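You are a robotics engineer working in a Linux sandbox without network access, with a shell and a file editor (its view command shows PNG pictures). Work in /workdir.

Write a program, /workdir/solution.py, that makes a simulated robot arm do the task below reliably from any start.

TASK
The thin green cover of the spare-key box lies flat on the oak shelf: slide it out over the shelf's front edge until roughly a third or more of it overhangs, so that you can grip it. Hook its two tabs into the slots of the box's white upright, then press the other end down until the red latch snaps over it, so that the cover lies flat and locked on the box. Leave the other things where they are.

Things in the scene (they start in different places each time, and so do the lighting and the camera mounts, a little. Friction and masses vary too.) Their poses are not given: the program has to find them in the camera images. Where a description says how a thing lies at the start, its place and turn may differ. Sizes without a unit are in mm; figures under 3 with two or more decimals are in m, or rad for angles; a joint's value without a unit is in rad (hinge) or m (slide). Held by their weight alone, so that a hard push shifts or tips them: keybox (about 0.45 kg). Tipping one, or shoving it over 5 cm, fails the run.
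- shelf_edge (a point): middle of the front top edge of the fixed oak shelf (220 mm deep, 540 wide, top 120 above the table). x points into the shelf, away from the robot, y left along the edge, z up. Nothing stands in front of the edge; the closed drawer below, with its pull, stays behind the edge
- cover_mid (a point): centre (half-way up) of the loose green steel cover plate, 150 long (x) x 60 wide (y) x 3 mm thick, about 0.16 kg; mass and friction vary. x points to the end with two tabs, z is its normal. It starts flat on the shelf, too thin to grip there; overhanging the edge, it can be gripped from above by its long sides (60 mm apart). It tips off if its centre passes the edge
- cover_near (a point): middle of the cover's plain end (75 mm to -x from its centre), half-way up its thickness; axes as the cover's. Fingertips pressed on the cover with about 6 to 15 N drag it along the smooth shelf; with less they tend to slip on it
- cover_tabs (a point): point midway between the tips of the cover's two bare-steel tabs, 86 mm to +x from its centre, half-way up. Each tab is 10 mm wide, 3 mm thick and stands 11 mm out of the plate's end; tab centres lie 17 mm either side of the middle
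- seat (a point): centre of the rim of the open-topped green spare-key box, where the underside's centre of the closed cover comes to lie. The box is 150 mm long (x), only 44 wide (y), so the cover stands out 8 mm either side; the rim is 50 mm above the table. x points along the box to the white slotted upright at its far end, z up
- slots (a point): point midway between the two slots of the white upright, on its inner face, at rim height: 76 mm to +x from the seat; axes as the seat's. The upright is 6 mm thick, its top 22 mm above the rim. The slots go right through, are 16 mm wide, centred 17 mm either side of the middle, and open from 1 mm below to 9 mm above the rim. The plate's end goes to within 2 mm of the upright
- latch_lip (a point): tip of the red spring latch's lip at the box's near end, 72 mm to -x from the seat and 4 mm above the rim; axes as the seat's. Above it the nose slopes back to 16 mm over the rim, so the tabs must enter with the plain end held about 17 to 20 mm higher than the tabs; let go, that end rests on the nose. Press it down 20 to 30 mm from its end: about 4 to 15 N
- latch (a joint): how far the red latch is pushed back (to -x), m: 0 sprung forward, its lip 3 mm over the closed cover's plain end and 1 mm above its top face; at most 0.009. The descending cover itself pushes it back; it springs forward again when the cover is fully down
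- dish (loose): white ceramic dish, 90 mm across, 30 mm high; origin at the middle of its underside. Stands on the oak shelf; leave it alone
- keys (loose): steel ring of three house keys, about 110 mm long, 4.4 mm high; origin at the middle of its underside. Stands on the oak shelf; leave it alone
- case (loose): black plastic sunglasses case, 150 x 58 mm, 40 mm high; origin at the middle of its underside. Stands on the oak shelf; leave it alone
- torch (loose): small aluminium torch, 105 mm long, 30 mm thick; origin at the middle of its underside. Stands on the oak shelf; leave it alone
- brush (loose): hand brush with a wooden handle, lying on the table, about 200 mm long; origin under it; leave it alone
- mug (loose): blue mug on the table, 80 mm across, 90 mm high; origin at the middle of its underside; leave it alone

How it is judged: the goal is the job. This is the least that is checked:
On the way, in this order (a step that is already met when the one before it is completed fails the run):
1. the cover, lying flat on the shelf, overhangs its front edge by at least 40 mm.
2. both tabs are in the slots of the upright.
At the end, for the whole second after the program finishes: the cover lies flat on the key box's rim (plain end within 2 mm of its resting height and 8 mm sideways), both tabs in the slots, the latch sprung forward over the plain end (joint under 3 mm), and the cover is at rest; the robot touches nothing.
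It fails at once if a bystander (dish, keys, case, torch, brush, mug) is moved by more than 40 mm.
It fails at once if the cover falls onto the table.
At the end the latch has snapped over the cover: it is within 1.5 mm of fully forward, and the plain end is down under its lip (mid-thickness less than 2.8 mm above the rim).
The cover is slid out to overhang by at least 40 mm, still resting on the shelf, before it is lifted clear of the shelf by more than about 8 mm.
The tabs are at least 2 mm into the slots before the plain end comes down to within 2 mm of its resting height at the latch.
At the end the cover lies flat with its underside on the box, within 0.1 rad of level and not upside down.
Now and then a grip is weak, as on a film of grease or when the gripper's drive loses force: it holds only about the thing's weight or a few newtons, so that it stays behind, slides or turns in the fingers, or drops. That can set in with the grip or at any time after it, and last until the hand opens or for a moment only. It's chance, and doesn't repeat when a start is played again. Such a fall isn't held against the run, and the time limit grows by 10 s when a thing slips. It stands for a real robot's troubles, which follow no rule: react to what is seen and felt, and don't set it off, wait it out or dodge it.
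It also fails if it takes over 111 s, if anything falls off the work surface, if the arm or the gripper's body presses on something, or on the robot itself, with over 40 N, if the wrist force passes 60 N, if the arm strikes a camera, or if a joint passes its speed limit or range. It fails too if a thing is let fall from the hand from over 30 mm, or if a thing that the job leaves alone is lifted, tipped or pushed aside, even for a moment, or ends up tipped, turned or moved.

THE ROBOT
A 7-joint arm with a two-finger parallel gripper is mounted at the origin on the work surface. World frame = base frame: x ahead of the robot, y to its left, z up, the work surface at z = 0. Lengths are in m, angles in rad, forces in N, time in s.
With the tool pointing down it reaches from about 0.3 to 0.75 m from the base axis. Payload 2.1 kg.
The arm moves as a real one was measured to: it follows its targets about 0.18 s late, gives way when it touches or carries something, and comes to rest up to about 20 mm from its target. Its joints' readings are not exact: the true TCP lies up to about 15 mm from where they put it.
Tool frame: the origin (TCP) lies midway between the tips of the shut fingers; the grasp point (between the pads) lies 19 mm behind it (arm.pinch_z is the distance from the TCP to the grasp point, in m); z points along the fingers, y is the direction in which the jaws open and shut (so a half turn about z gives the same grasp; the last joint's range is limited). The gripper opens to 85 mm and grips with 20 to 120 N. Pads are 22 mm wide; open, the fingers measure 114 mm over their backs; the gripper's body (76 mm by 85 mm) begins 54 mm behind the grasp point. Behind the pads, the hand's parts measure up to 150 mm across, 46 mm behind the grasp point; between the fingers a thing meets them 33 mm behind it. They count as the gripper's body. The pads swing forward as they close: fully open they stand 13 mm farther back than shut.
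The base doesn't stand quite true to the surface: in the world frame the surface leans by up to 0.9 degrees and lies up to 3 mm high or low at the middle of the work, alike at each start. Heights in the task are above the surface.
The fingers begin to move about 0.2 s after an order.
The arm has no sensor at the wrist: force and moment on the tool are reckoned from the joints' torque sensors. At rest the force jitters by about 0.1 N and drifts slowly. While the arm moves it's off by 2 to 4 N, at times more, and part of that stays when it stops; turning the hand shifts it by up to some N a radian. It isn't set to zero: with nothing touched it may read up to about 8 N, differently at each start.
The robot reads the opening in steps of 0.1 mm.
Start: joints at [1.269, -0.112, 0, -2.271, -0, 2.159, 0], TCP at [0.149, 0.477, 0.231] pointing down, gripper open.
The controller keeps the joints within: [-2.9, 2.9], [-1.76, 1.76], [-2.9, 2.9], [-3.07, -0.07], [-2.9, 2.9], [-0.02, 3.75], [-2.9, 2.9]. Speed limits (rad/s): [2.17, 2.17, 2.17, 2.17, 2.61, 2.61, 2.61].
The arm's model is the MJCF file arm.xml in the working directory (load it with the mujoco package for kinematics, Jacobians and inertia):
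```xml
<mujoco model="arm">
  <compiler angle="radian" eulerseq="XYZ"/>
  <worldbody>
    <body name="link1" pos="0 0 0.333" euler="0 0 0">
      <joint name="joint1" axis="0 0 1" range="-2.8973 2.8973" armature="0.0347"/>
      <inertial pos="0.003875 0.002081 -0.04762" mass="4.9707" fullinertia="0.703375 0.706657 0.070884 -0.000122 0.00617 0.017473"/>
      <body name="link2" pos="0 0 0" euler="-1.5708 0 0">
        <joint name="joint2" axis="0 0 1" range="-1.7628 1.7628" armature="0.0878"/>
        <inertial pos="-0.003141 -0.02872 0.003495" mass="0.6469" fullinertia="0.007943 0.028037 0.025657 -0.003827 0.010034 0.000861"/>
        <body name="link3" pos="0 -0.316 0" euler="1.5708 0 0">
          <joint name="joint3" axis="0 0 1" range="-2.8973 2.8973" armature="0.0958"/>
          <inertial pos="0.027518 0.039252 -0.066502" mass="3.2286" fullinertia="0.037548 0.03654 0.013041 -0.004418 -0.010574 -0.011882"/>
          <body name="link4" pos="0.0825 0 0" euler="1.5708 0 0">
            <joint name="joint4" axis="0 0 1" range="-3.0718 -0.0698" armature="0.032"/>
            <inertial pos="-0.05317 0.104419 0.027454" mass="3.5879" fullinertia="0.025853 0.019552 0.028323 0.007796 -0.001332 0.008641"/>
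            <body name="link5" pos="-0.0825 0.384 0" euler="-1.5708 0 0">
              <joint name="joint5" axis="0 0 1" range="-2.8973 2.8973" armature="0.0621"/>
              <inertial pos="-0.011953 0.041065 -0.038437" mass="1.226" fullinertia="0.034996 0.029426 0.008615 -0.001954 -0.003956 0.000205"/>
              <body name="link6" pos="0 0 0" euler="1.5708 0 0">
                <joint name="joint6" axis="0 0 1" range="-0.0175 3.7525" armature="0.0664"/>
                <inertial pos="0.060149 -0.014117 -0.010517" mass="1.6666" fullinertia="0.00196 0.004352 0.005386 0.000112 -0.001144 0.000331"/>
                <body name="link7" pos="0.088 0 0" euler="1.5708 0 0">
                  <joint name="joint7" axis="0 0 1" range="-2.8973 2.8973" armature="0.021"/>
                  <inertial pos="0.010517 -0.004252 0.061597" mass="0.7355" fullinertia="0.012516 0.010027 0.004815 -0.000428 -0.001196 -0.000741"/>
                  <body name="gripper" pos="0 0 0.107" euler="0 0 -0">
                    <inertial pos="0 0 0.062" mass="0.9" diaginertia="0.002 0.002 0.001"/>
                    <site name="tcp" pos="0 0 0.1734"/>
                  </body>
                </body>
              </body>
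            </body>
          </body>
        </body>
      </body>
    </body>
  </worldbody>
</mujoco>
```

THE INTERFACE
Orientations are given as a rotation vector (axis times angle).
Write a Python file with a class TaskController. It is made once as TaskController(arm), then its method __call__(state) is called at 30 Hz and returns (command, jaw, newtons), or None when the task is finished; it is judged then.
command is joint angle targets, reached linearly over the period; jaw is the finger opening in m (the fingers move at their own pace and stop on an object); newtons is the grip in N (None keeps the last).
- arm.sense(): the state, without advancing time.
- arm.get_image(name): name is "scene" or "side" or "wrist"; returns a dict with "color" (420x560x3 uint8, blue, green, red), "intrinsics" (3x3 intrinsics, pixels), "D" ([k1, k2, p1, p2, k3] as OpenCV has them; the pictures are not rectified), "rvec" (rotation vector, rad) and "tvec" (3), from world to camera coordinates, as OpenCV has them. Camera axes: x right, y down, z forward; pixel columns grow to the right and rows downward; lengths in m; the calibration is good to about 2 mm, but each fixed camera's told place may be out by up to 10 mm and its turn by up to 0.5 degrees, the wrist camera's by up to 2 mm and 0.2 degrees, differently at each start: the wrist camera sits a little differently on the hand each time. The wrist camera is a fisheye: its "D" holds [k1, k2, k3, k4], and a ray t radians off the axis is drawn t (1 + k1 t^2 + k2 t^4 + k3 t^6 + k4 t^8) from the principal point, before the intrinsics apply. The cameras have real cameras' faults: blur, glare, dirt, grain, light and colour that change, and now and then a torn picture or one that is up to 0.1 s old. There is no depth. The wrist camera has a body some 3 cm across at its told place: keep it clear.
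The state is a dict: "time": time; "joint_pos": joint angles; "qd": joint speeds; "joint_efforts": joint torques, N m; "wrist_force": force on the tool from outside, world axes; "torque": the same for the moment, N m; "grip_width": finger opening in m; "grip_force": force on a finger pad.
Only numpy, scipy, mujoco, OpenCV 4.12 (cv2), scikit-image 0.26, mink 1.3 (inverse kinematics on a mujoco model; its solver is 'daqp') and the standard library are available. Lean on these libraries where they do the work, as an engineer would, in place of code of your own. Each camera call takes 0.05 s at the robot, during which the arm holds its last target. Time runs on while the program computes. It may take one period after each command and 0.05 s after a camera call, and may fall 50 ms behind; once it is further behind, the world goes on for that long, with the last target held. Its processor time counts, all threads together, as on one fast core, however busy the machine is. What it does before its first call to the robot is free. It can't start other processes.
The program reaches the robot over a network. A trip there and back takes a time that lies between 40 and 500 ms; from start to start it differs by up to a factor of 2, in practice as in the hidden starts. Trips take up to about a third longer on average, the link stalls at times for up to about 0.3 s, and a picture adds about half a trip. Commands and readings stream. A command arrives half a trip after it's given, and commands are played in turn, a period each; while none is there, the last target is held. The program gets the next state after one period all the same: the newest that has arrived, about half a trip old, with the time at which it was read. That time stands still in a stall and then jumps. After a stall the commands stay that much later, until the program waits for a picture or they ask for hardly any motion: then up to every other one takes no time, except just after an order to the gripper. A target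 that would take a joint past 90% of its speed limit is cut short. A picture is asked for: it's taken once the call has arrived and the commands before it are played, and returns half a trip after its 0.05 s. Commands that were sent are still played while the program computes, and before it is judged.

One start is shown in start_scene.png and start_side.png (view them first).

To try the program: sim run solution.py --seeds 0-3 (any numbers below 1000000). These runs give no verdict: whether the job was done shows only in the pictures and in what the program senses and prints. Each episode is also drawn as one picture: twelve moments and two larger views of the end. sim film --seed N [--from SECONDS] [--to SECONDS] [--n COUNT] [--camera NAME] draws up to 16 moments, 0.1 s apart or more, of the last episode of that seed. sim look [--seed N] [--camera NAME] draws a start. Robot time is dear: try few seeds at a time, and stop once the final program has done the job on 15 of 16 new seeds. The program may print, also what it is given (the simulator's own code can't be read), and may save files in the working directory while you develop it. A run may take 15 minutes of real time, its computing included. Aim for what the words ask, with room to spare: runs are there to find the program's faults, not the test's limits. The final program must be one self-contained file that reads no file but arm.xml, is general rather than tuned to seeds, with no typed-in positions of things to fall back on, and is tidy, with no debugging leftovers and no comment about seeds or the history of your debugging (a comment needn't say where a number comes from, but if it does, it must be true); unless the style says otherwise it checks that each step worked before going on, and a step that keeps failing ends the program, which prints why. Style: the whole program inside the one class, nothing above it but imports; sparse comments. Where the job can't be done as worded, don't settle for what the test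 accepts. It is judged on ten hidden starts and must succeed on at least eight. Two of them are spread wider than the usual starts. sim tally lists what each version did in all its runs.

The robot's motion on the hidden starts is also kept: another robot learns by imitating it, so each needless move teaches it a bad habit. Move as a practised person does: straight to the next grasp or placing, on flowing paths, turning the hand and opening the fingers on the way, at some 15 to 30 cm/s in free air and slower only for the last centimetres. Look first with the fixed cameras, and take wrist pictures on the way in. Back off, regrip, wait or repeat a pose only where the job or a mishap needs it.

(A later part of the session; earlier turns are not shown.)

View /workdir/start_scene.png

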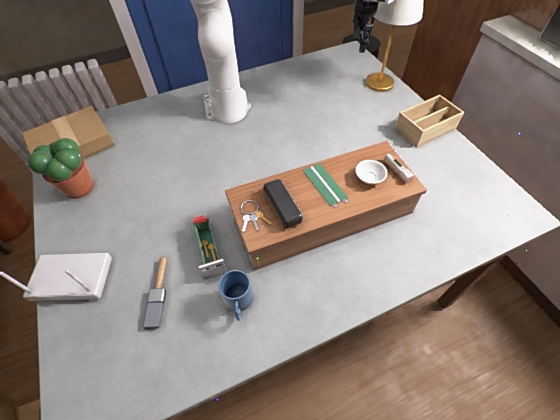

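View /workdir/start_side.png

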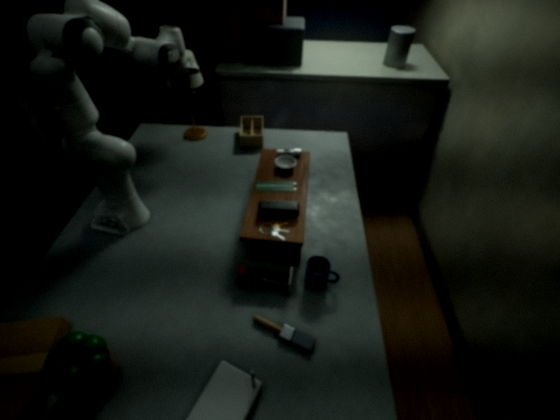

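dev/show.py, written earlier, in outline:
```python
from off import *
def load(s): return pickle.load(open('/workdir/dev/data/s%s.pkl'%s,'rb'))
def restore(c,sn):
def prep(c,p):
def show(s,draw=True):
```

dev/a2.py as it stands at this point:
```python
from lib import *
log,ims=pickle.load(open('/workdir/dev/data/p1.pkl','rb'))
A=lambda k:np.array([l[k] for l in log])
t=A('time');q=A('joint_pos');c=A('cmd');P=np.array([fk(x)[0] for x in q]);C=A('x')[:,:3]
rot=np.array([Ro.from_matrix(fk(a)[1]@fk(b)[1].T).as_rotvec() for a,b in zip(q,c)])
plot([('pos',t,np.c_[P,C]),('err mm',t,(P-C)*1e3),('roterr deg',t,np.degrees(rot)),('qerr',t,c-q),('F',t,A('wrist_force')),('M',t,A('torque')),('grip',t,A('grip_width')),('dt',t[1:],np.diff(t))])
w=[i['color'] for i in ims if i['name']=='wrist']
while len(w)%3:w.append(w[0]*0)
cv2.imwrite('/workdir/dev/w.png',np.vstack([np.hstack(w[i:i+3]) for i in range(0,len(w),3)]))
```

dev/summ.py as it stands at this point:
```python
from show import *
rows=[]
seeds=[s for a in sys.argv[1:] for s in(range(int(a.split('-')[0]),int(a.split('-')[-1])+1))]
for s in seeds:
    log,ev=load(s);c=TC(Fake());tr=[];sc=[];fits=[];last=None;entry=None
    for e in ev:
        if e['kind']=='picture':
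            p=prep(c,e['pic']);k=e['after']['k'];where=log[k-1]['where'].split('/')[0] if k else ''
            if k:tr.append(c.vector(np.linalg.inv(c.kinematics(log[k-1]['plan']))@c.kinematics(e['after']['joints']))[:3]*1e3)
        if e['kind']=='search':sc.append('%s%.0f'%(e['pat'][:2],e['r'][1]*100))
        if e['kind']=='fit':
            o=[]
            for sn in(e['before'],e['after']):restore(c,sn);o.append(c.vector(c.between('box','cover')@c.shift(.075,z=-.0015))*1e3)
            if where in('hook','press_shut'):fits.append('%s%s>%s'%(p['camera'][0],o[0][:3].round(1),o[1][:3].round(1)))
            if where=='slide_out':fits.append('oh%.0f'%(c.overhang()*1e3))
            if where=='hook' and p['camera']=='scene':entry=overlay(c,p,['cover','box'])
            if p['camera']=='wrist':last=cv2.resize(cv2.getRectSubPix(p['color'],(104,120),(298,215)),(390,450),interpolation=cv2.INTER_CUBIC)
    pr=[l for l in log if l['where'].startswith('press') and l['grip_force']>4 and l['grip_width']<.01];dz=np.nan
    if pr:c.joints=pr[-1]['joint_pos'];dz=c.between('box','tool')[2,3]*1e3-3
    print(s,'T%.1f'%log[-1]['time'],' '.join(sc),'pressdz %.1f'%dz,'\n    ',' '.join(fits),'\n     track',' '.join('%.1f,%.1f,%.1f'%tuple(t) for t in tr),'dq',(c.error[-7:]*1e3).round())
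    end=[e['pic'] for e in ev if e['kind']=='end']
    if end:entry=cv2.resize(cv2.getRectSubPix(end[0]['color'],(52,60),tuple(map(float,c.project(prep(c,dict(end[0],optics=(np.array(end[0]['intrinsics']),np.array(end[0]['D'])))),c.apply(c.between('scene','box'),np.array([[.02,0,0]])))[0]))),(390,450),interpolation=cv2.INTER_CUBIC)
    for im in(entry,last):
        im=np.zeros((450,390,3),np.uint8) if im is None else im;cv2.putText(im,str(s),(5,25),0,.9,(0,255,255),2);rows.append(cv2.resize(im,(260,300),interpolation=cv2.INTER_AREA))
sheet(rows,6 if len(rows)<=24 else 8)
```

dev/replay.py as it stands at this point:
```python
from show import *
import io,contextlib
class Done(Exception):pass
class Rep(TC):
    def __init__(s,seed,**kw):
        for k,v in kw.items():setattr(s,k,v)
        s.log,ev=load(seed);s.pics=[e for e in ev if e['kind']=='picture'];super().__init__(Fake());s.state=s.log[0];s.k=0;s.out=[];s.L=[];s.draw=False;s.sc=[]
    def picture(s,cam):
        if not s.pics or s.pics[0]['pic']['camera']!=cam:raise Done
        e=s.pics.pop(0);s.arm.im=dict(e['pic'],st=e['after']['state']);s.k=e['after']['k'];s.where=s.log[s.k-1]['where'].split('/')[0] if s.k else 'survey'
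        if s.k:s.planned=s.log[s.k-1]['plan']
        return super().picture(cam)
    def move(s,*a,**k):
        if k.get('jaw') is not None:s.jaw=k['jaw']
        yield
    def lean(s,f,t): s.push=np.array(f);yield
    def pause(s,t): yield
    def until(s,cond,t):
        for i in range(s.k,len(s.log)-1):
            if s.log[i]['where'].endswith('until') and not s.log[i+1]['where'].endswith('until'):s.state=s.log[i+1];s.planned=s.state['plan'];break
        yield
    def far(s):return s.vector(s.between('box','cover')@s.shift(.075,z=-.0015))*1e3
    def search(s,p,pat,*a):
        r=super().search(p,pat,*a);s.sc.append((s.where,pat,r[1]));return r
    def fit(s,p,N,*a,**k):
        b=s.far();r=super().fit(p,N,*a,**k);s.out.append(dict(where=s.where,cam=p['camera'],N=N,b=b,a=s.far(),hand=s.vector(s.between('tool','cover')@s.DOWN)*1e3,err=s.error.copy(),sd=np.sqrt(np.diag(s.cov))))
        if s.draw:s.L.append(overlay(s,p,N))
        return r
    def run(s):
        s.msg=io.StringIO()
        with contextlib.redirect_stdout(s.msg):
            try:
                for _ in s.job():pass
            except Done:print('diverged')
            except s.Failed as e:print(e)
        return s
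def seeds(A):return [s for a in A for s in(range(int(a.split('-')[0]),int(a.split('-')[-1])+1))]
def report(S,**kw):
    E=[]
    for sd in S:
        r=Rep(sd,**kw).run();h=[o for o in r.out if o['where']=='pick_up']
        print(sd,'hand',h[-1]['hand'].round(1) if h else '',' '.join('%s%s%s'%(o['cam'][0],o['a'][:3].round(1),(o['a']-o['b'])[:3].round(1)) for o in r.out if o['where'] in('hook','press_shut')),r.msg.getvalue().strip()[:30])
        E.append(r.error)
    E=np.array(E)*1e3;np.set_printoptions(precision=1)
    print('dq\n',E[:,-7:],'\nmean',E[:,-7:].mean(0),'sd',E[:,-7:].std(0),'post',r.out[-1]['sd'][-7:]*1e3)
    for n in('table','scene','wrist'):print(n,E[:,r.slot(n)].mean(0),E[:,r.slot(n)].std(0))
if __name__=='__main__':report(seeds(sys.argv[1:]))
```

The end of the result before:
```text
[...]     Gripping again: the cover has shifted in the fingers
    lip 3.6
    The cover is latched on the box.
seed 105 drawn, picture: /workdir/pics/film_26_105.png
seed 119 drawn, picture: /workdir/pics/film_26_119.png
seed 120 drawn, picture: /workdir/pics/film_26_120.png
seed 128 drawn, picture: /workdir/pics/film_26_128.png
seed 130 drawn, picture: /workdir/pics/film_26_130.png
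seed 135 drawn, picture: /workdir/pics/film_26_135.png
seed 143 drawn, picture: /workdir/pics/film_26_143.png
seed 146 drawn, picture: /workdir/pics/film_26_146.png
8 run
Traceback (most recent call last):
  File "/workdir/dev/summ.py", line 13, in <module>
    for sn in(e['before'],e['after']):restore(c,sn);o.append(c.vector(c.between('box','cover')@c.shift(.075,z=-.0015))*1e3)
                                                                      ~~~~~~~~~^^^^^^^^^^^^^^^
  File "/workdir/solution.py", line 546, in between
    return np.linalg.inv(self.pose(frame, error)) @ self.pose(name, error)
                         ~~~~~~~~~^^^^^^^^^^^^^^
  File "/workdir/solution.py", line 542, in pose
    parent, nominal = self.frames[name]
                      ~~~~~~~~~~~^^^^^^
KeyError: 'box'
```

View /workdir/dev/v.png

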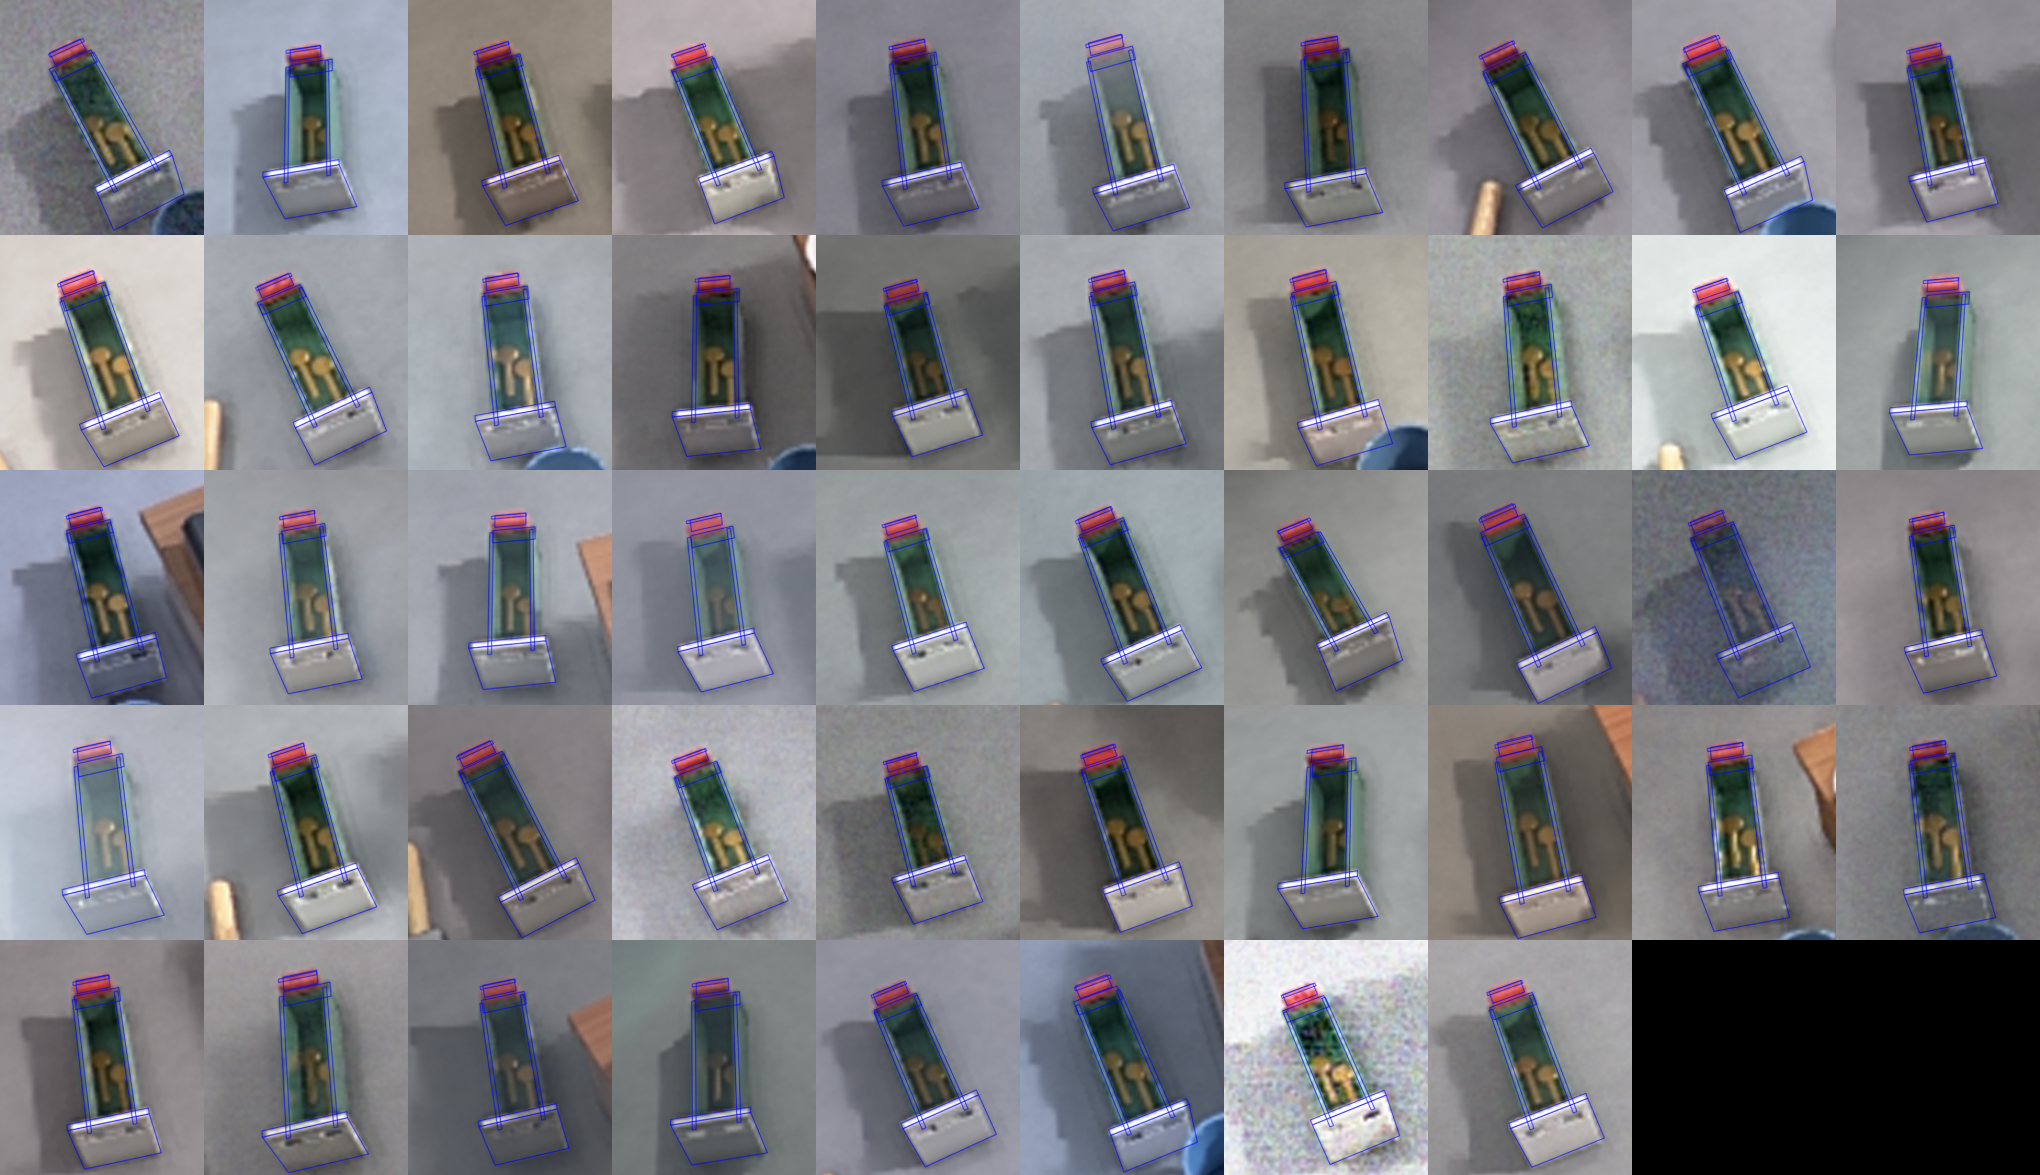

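```bash
cd /workdir/dev; export OMP_NUM_THREADS=1; sed -i "s/if e\['kind'\]=='fit':/if e['kind']=='fit' and 'box' in e['before']['frames']:/" summ.py; sed -i "s/def far(s):return /def far(s):return np.zeros(6) if 'box' not in s.frames else /" replay.py; python summ.py 119 120 128 146 135 130 143 105; python - <<'E'
from show import *
L=[]
for s in (119,146,105,128,135,130,143,120):
    log,ev=load(s);c=TC(Fake());done=False
    for e in ev:
        if e['kind']=='picture':p=prep(c,e['pic']);w=log[e['after']['k']-1]['where']
        if e['kind']=='fit' and w.startswith('pick_up'):w0=e['after']['state']['grip_width'];restore(c,e['after']);im0=overlay(c,p,['cover'])
        if e['kind']=='fit' and w.startswith('carry') and not done:
            done=True;o=[];h=[]
            for sn in(e['before'],e['after']):restore(c,sn);o.append(c.project(p,c.apply(c.between('wrist','cover'),c.block((-75,-35),(-30,30),(1.5,)))));h.append(c.vector(c.between('tool','cover')@c.DOWN)*1e3)
            print(s,(o[1]-o[0]).round(1).tolist(),h[0].round(1),h[1].round(1),'dw',c.state['grip_width']-w0,'minF',min(l['grip_force'] for l in log if l['where'].startswith('carry')))
            if len(L)<12:L+=[im0,overlay(c,p,['cover','box'])];restore(c,e['before']);L.append(overlay(c,p,['cover','box']))
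sheet(L,3,'/workdir/dev/w.png')
E
```

View /workdir/dev/v.png

View /workdir/dev/w.png

```text
119 T24.7 co76 ed81 bo79 en95 en92 en89 en73 la88 en91 en92 en65 la87 pressdz 0.3 
     oh54 s[57.2  0.3  4. ]>[56.   1.   4.5] w[76.   1.2  2.1]>[74.2  0.7 -0.4] w[75.  0.  0.]>[75.2  3.3 -0.6] 
     track 0.2,-0.1,0.4 1.9,-0.7,0.7 0.3,-0.1,0.2 -1.2,0.3,-0.6 -0.9,0.2,-1.4 -0.9,0.2,-1.4 -0.2,0.4,0.0 -0.9,-0.2,-0.9 0.5,1.4,-2.2 -0.1,0.7,-0.6 dq [ -7.   6.   1.   8.  46. -37. -16.]
120 T24.0 co93 ed91 bo76 en73 en81 en80 en77 la88 en76 la68 pressdz -0.8 
     oh57 s[58.   0.6  3.4]>[58.   1.5  3.4] w[73.2 -0.   3.3]>[69.7  0.6  2.6] w[75.  0.  0.]>[78.2  0.  -1. ] w[78.2  0.  -1. ]>[77.7  0.4 -0.1] 
     track 0.3,-0.3,0.5 2.2,-0.3,-1.0 0.5,-0.0,-0.1 -0.6,-0.8,-1.0 -0.0,-0.5,-0.4 -6.6,1.3,-4.3 0.6,0.3,0.3 0.3,0.1,-0.0 dq [ -2.  10.   2.  -1.  23. -14.   2.]
128 T21.1 co91 ed88 bo76 en96 en89 en86 en67 la89 en66 la86 pressdz -4.3 
     oh53 s[58.3  0.6  3.6]>[58.5  3.2  2.8] w[76.2  0.6 -0.2]>[74.8  2.1 -0.5] w[75.  0.  0.]>[75.2  3.4  0.9] 
     track 0.2,0.1,0.3 1.9,-1.1,-1.2 0.7,-0.0,-0.4 -1.0,-0.4,-0.7 0.3,-0.5,-0.6 -0.7,0.3,-0.0 -0.3,0.2,-0.0 dq [ -3.  10.   6.   3.  57. -23. -21.]
146 T29.0 co89 ed58 bo76 en96 en86 en81 en81 en64 la91 en80 en85 en64 la86 pressdz -1.1 
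     oh56 s[57.7  0.7  3.8]>[57.9  1.   5.9] w[76.2 -0.6  1.7]>[73.8  1.  -0.8] w[75.  0.  0.]>[75.3  2.1  0.5] 
     track -0.1,0.3,-0.3 2.3,-0.4,-0.3 0.2,0.3,-1.8 0.5,0.6,-0.8 -0.6,-0.4,-0.4 0.1,0.0,-1.6 0.1,-0.0,-1.5 -0.1,0.2,0.0 -0.4,-0.6,-0.8 1.0,0.6,-1.7 -0.2,0.2,-0.3 dq [  2.  10.   5.  -2.  46.  -5. -14.]
135 T20.0 co92 ed92 bo83 en95 en82 en73 en56 la90 en59 la84 pressdz -0.2 
     oh56 s[57.9  0.8  3.1]>[58.   1.9  3.1] w[75.7  0.5 -0.6]>[73.9  2.9 -1.5] w[75. -0.  0.]>[75.4  2.1  0.3] 
     track 0.2,0.1,0.1 3.0,-1.0,-2.7 0.4,0.4,-0.1 -0.5,-0.4,0.2 -0.1,-0.7,-0.1 -0.4,0.0,0.3 0.2,0.2,0.1 dq [  0.  11.   6.   3.  33. -15.  -5.]
130 T20.2 co93 ed94 bo83 en96 en90 en88 en73 la90 en64 la87 pressdz -1.8 
     oh56 s[58.   0.9  3. ]>[58.   2.6  1.7] w[76.2  0.4 -0.2]>[74.   0.5 -0.8] w[75.  0. -0.]>[75.2  1.4  0.9] 
     track 0.1,-0.3,0.6 1.5,-0.6,-0.3 0.2,0.2,0.2 -0.7,-0.1,0.2 0.1,-0.8,-0.1 0.2,0.3,0.1 -0.2,0.3,0.4 dq [ -1.  10.   5.   1.  34. -22.  -3.]
143 T20.6 co86 ed80 bo80 en85 en85 en87 en74 la88 en74 la84 pressdz -2.8 
     oh55 s[57.5  0.6  3.9]>[57.1  3.   3.3] w[75.7  0.6 -0.5]>[73.7  0.1 -1.7] w[75. -0.  0.]>[75.4  1.1  0.4] 
     track 0.2,0.0,0.2 6.0,-1.1,-4.2 0.3,0.6,0.4 -1.1,0.1,0.1 -0.6,-0.5,-1.0 -1.2,-0.0,0.2 -0.1,0.3,-0.5 dq [ -2.  13.   4.   0.  34. -13.  -0.]
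105 T26.9 co93 ed94 bo71 en94 en91 en77 en70 la89 en87 en89 en68 la87 pressdz -2.1 
     oh57 s[57.8  0.5  3.2]>[57.   1.1  2.3] w[76.8 -1.2  0.3]>[74.9 -2.9 -2.6] w[75.  0.  0.]>[75.  -1.4  0.6] 
     track 0.2,-0.1,0.4 2.2,-0.7,-1.0 0.6,0.4,-0.3 -0.5,0.1,-0.1 -0.6,0.1,0.0 -0.6,0.2,0.0 0.4,0.3,0.5 -0.2,-0.3,-0.2 -0.1,0.0,-0.5 0.1,0.2,0.3 dq [ -2.  10.   3.   4.  35. -20. -10.]
119 [[0.7, 2.4], [-0.5, -0.9], [1.5, -1.9], [-1.5, -5.3]] [ 45.4   0.5 -16.3 -16.3 -16.1  11.7] [  45.1   -0.2   -7.3  -73.8 -132.     2.2] dw 0.0 minF 84.95275318622589
146 [[1.1, -1.3], [0.1, -1.1], [1.4, -3.1], [0.0, -2.5]] [ 41.    0.7 -15.5  -2.5 -13.   19.9] [ 40.6  -0.2 -11.1  18.6 -50.1  14.1] dw 0.0 minF 85.04071567207575
105 [[-0.7, -1.7], [-0.1, 0.6], [1.5, -7.6], [-0.9, -3.4]] [ 40.7   1.1 -16.6  -5.  -14.2  29.8] [  39.5   -0.    -5.7  101.1 -153.8   11.1] dw -0.0007349999999999995 minF 82.91982681490481
128 [[0.9, 0.5], [0.0, 0.5], [1.0, -0.8], [-0.1, -0.6]] [ 41.4   2.2 -16.5  -5.1 -12.8  55. ] [ 41.9   1.7 -13.9   0.9 -33.4  54.2] dw 0.0 minF 84.73801235086285
135 [[1.2, 0.4], [-0.1, 0.4], [1.4, -2.1], [-0.5, -1.8]] [ 42.3   0.2 -15.1  -5.5 -10.2   5.7] [ 42.8  -0.4  -9.8   6.3 -61.    2.4] dw 0.0 minF 85.106760263443
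130 [[0.9, 0.7], [-0.5, 0.9], [0.5, 0.8], [-0.1, 1.0]] [ 41.4   1.4 -16.9  -4.8  -8.9  37.3] [ 42.4   1.3 -17.4  -5.   18.   40. ] dw 0.0 minF 84.92303606355563
143 [[0.3, 0.8], [0.3, -0.1], [0.8, -0.5], [0.1, -1.3]] [ 42.8   0.9 -16.6  -7.5  -9.2  21.8] [ 42.8   0.3 -14.  -17.2 -46.6  16.5] dw 0.0 minF 85.10262250900269
120 [[0.2, 0.3], [0.2, 0.4], [0.5, -0.9], [-0.1, -0.4]] [ 36.2   0.4 -16.4  -7.7  -5.7  10.6] [ 36.4   0.2 -14.2   5.4 -33.9   7.7] dw 0.0 minF 85.06394505500793
```

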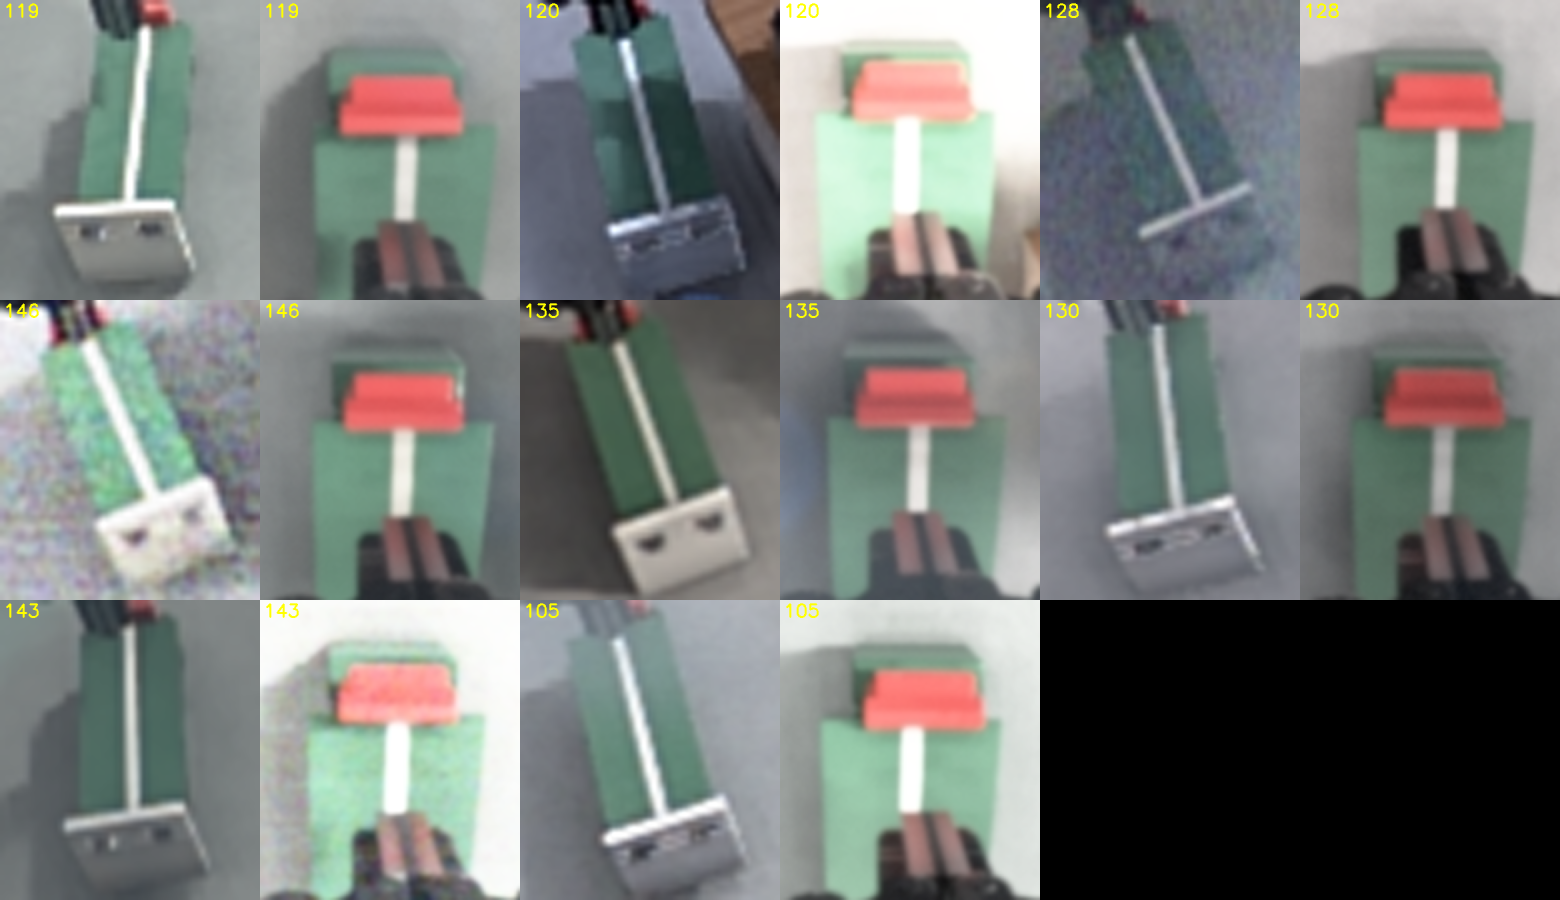

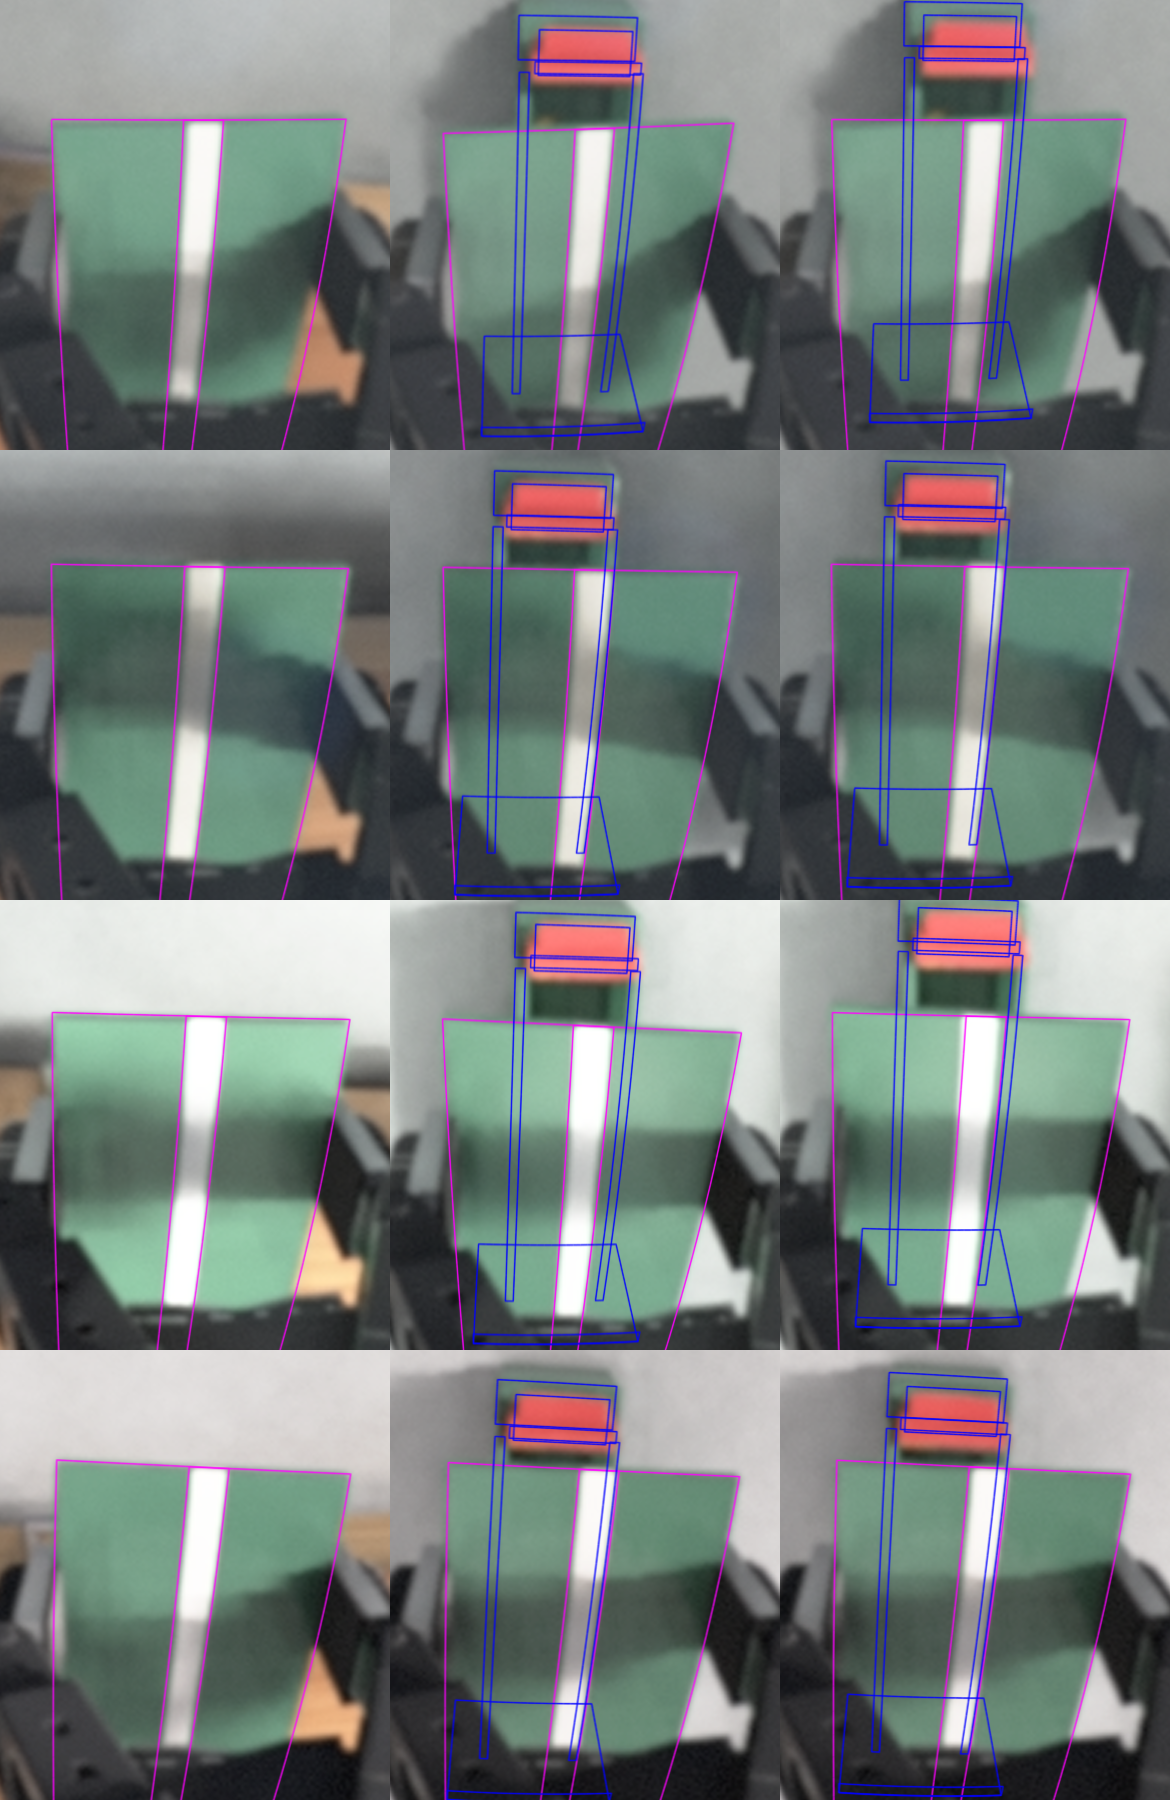

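```bash
cd /workdir/dev; export OMP_NUM_THREADS=1; python show.py 120 12 24.5 | tail -22; sim film --seed 120 --from 14.5 --to 20 --n 8 --camera side
```

View /workdir/dev/v.png

View /workdir/dev/w.png

View /workdir/pics/film_26_120.png

```text
      fit ['cover', 'shelf'] True [-7.3  1.3  2.5  0.8 -2.7  0.1] -> [-7.2  0.8  1.1  0.8  4.  -4. ] oh 57.1
t=11.0 wrist pick_up/look/pause track [ 0.5 -0.  -0.1 -0.4  0.2 -0.2]
      search end 0.80
      fit ['cover'] True [ 36.4   0.  -17.3  -0.6  -2.2   0.3] -> [ 36.2   0.4 -16.3  -7.7  -5.7  10.6] 
t=13.9 wrist carry/look/pause track [-0.6 -0.8 -1.  -0.  -0.5 -1.2]
      search end 0.77
      search latch 0.88
      find ['cover'] True [ 63.4   0.9 101.   -0.    0.5   1.3] -> [ 61.4   0.6 100.3  -0.    1.4   1.5] 
      fit ['cover', 'box'] True [ 61.4   0.6 100.3  -0.    1.4   1.5] -> [60.   0.  95.  15.  30.   4.1] 
      fit ['cover', 'box'] True [ 61.4   0.6 100.3  -0.    1.4   1.5] -> [59.9 -0.5 98.4  2.9  6.5  1.2] 
t=15.8 scene hook/look/pause track [-0.  -0.5 -0.4  0.5  0.  -0.7]
      fit ['cover', 'box'] True [ 58.    0.6   3.4   0.5 130.    0.7] -> [ 58.    1.5   3.4  -1.  130.3   5.6] 
t=17.6 wrist hook/look/pause track [ -6.6   1.3  -4.3  -1.  -12.  -11. ]
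      search end 0.76
      search latch 0.68
      find ['cover'] True [69.8 -0.1  3.3 -0.8 71.8 11.1] -> [73.2 -0.   3.3 -0.8 71.7 11.3] 
      fit ['cover', 'box'] True [73.2 -0.   3.3 -0.8 71.7 11.3] -> [69.7  0.6  2.6  0.5 74.  11.7] 
t=21.6 wrist press_shut/look/pause track [ 0.6  0.3  0.3 -1.5  0.7 -0.6]
      fit ['cover', 'box'] True [75.  0.  0.  0. -0. -0.] -> [78.2  0.  -1.   0.3 16.9  0.3] 
t=24.5 wrist press_shut/look/pause track [ 0.3  0.1 -0.  -1.4  0.  -0.7]
      fit ['cover', 'box'] True [78.2  0.  -1.   0.3 16.9  0.3] -> [77.7  0.4 -0.1  0.4  2.9  3.4] 
dq [-0.0016  0.0101  0.0023 -0.0006  0.0234 -0.0145  0.0018] table [ 0.      0.     -0.0003 -0.0108 -0.0058  0.    ] scene [-0.0006 -0.0016  0.0008  0.0008  0.0016 -0.003 ] wrist [ 0.0005  0.0002 -0.0001  0.0003 -0.     -0.0001]
picture: /workdir/dev/pics/part_0_120.png
```

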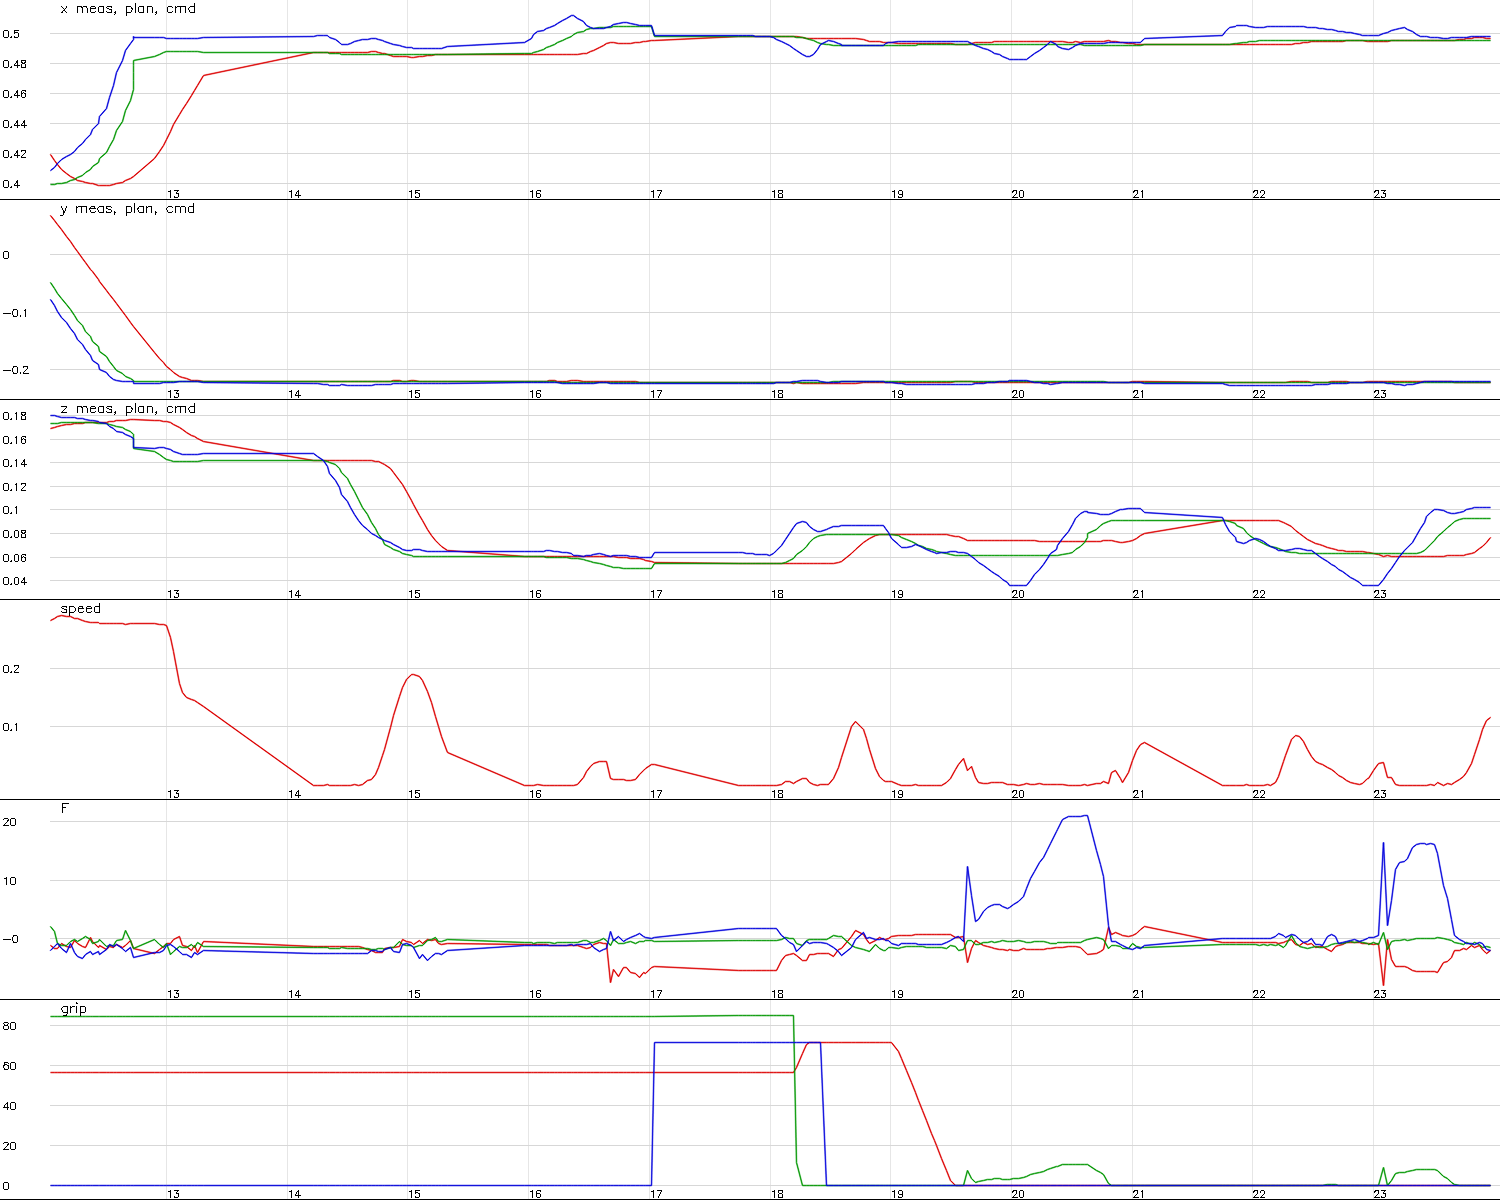

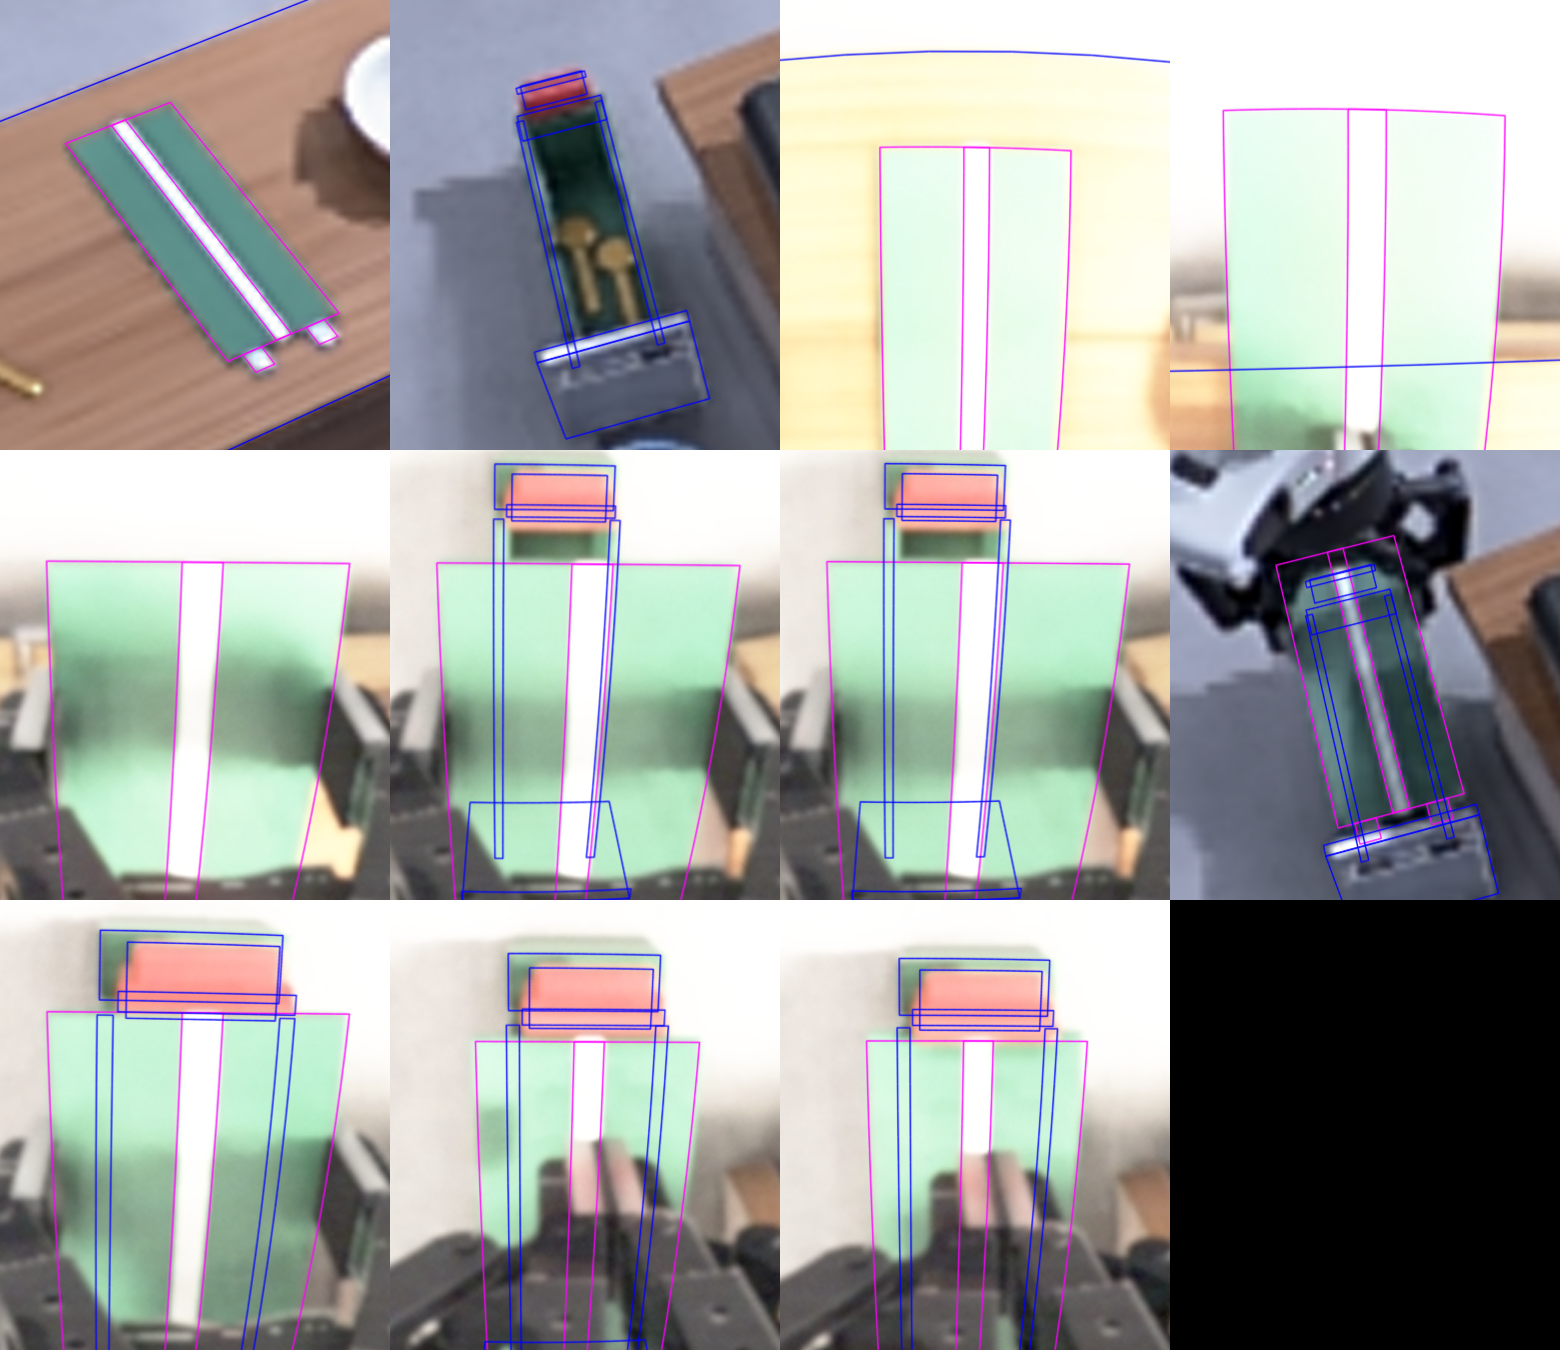

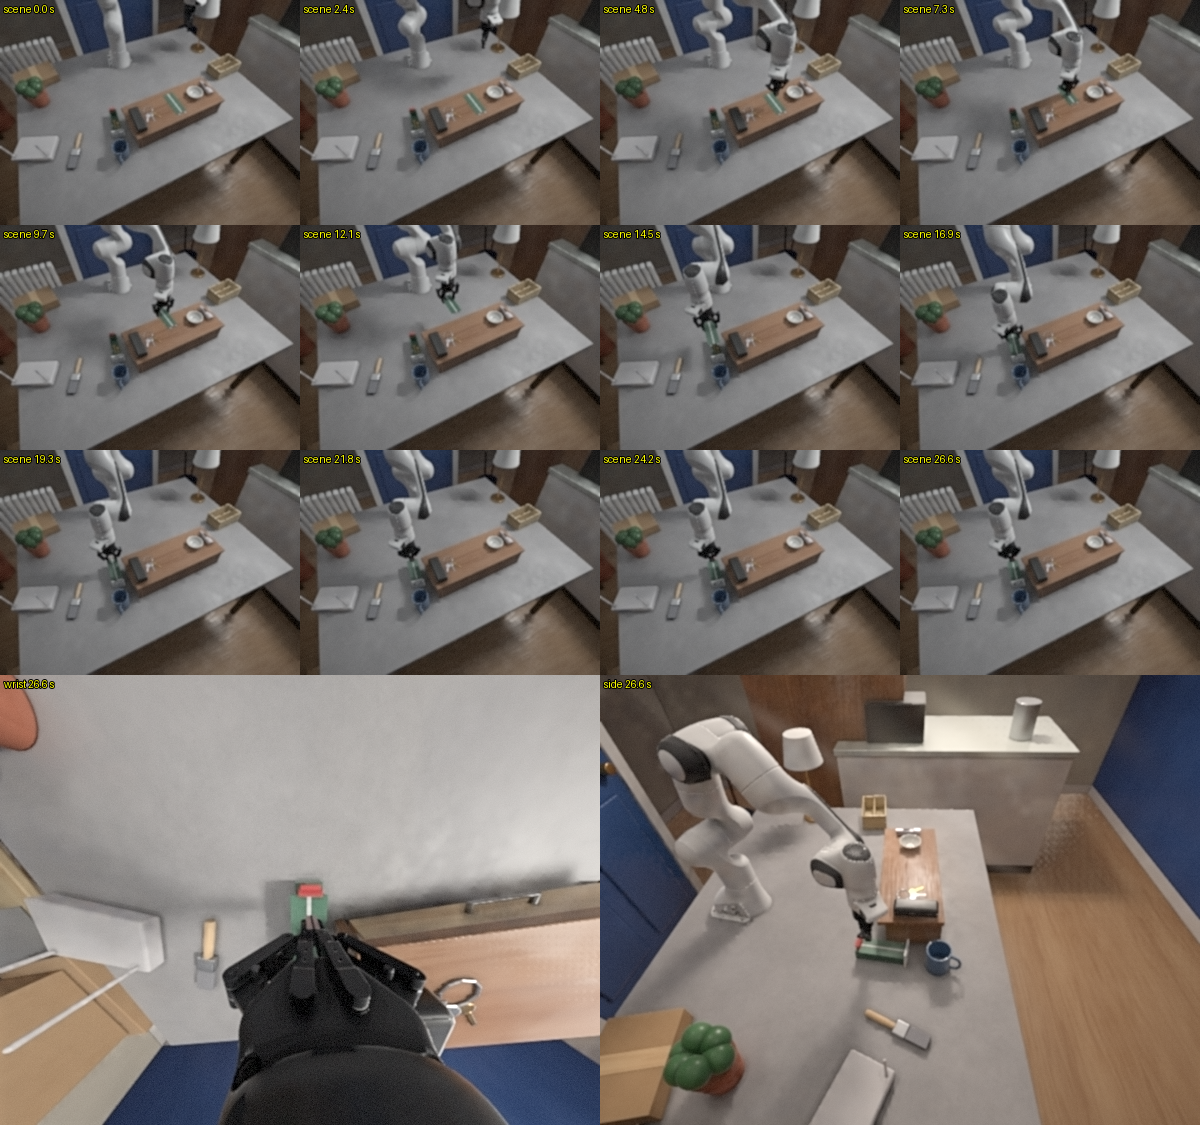

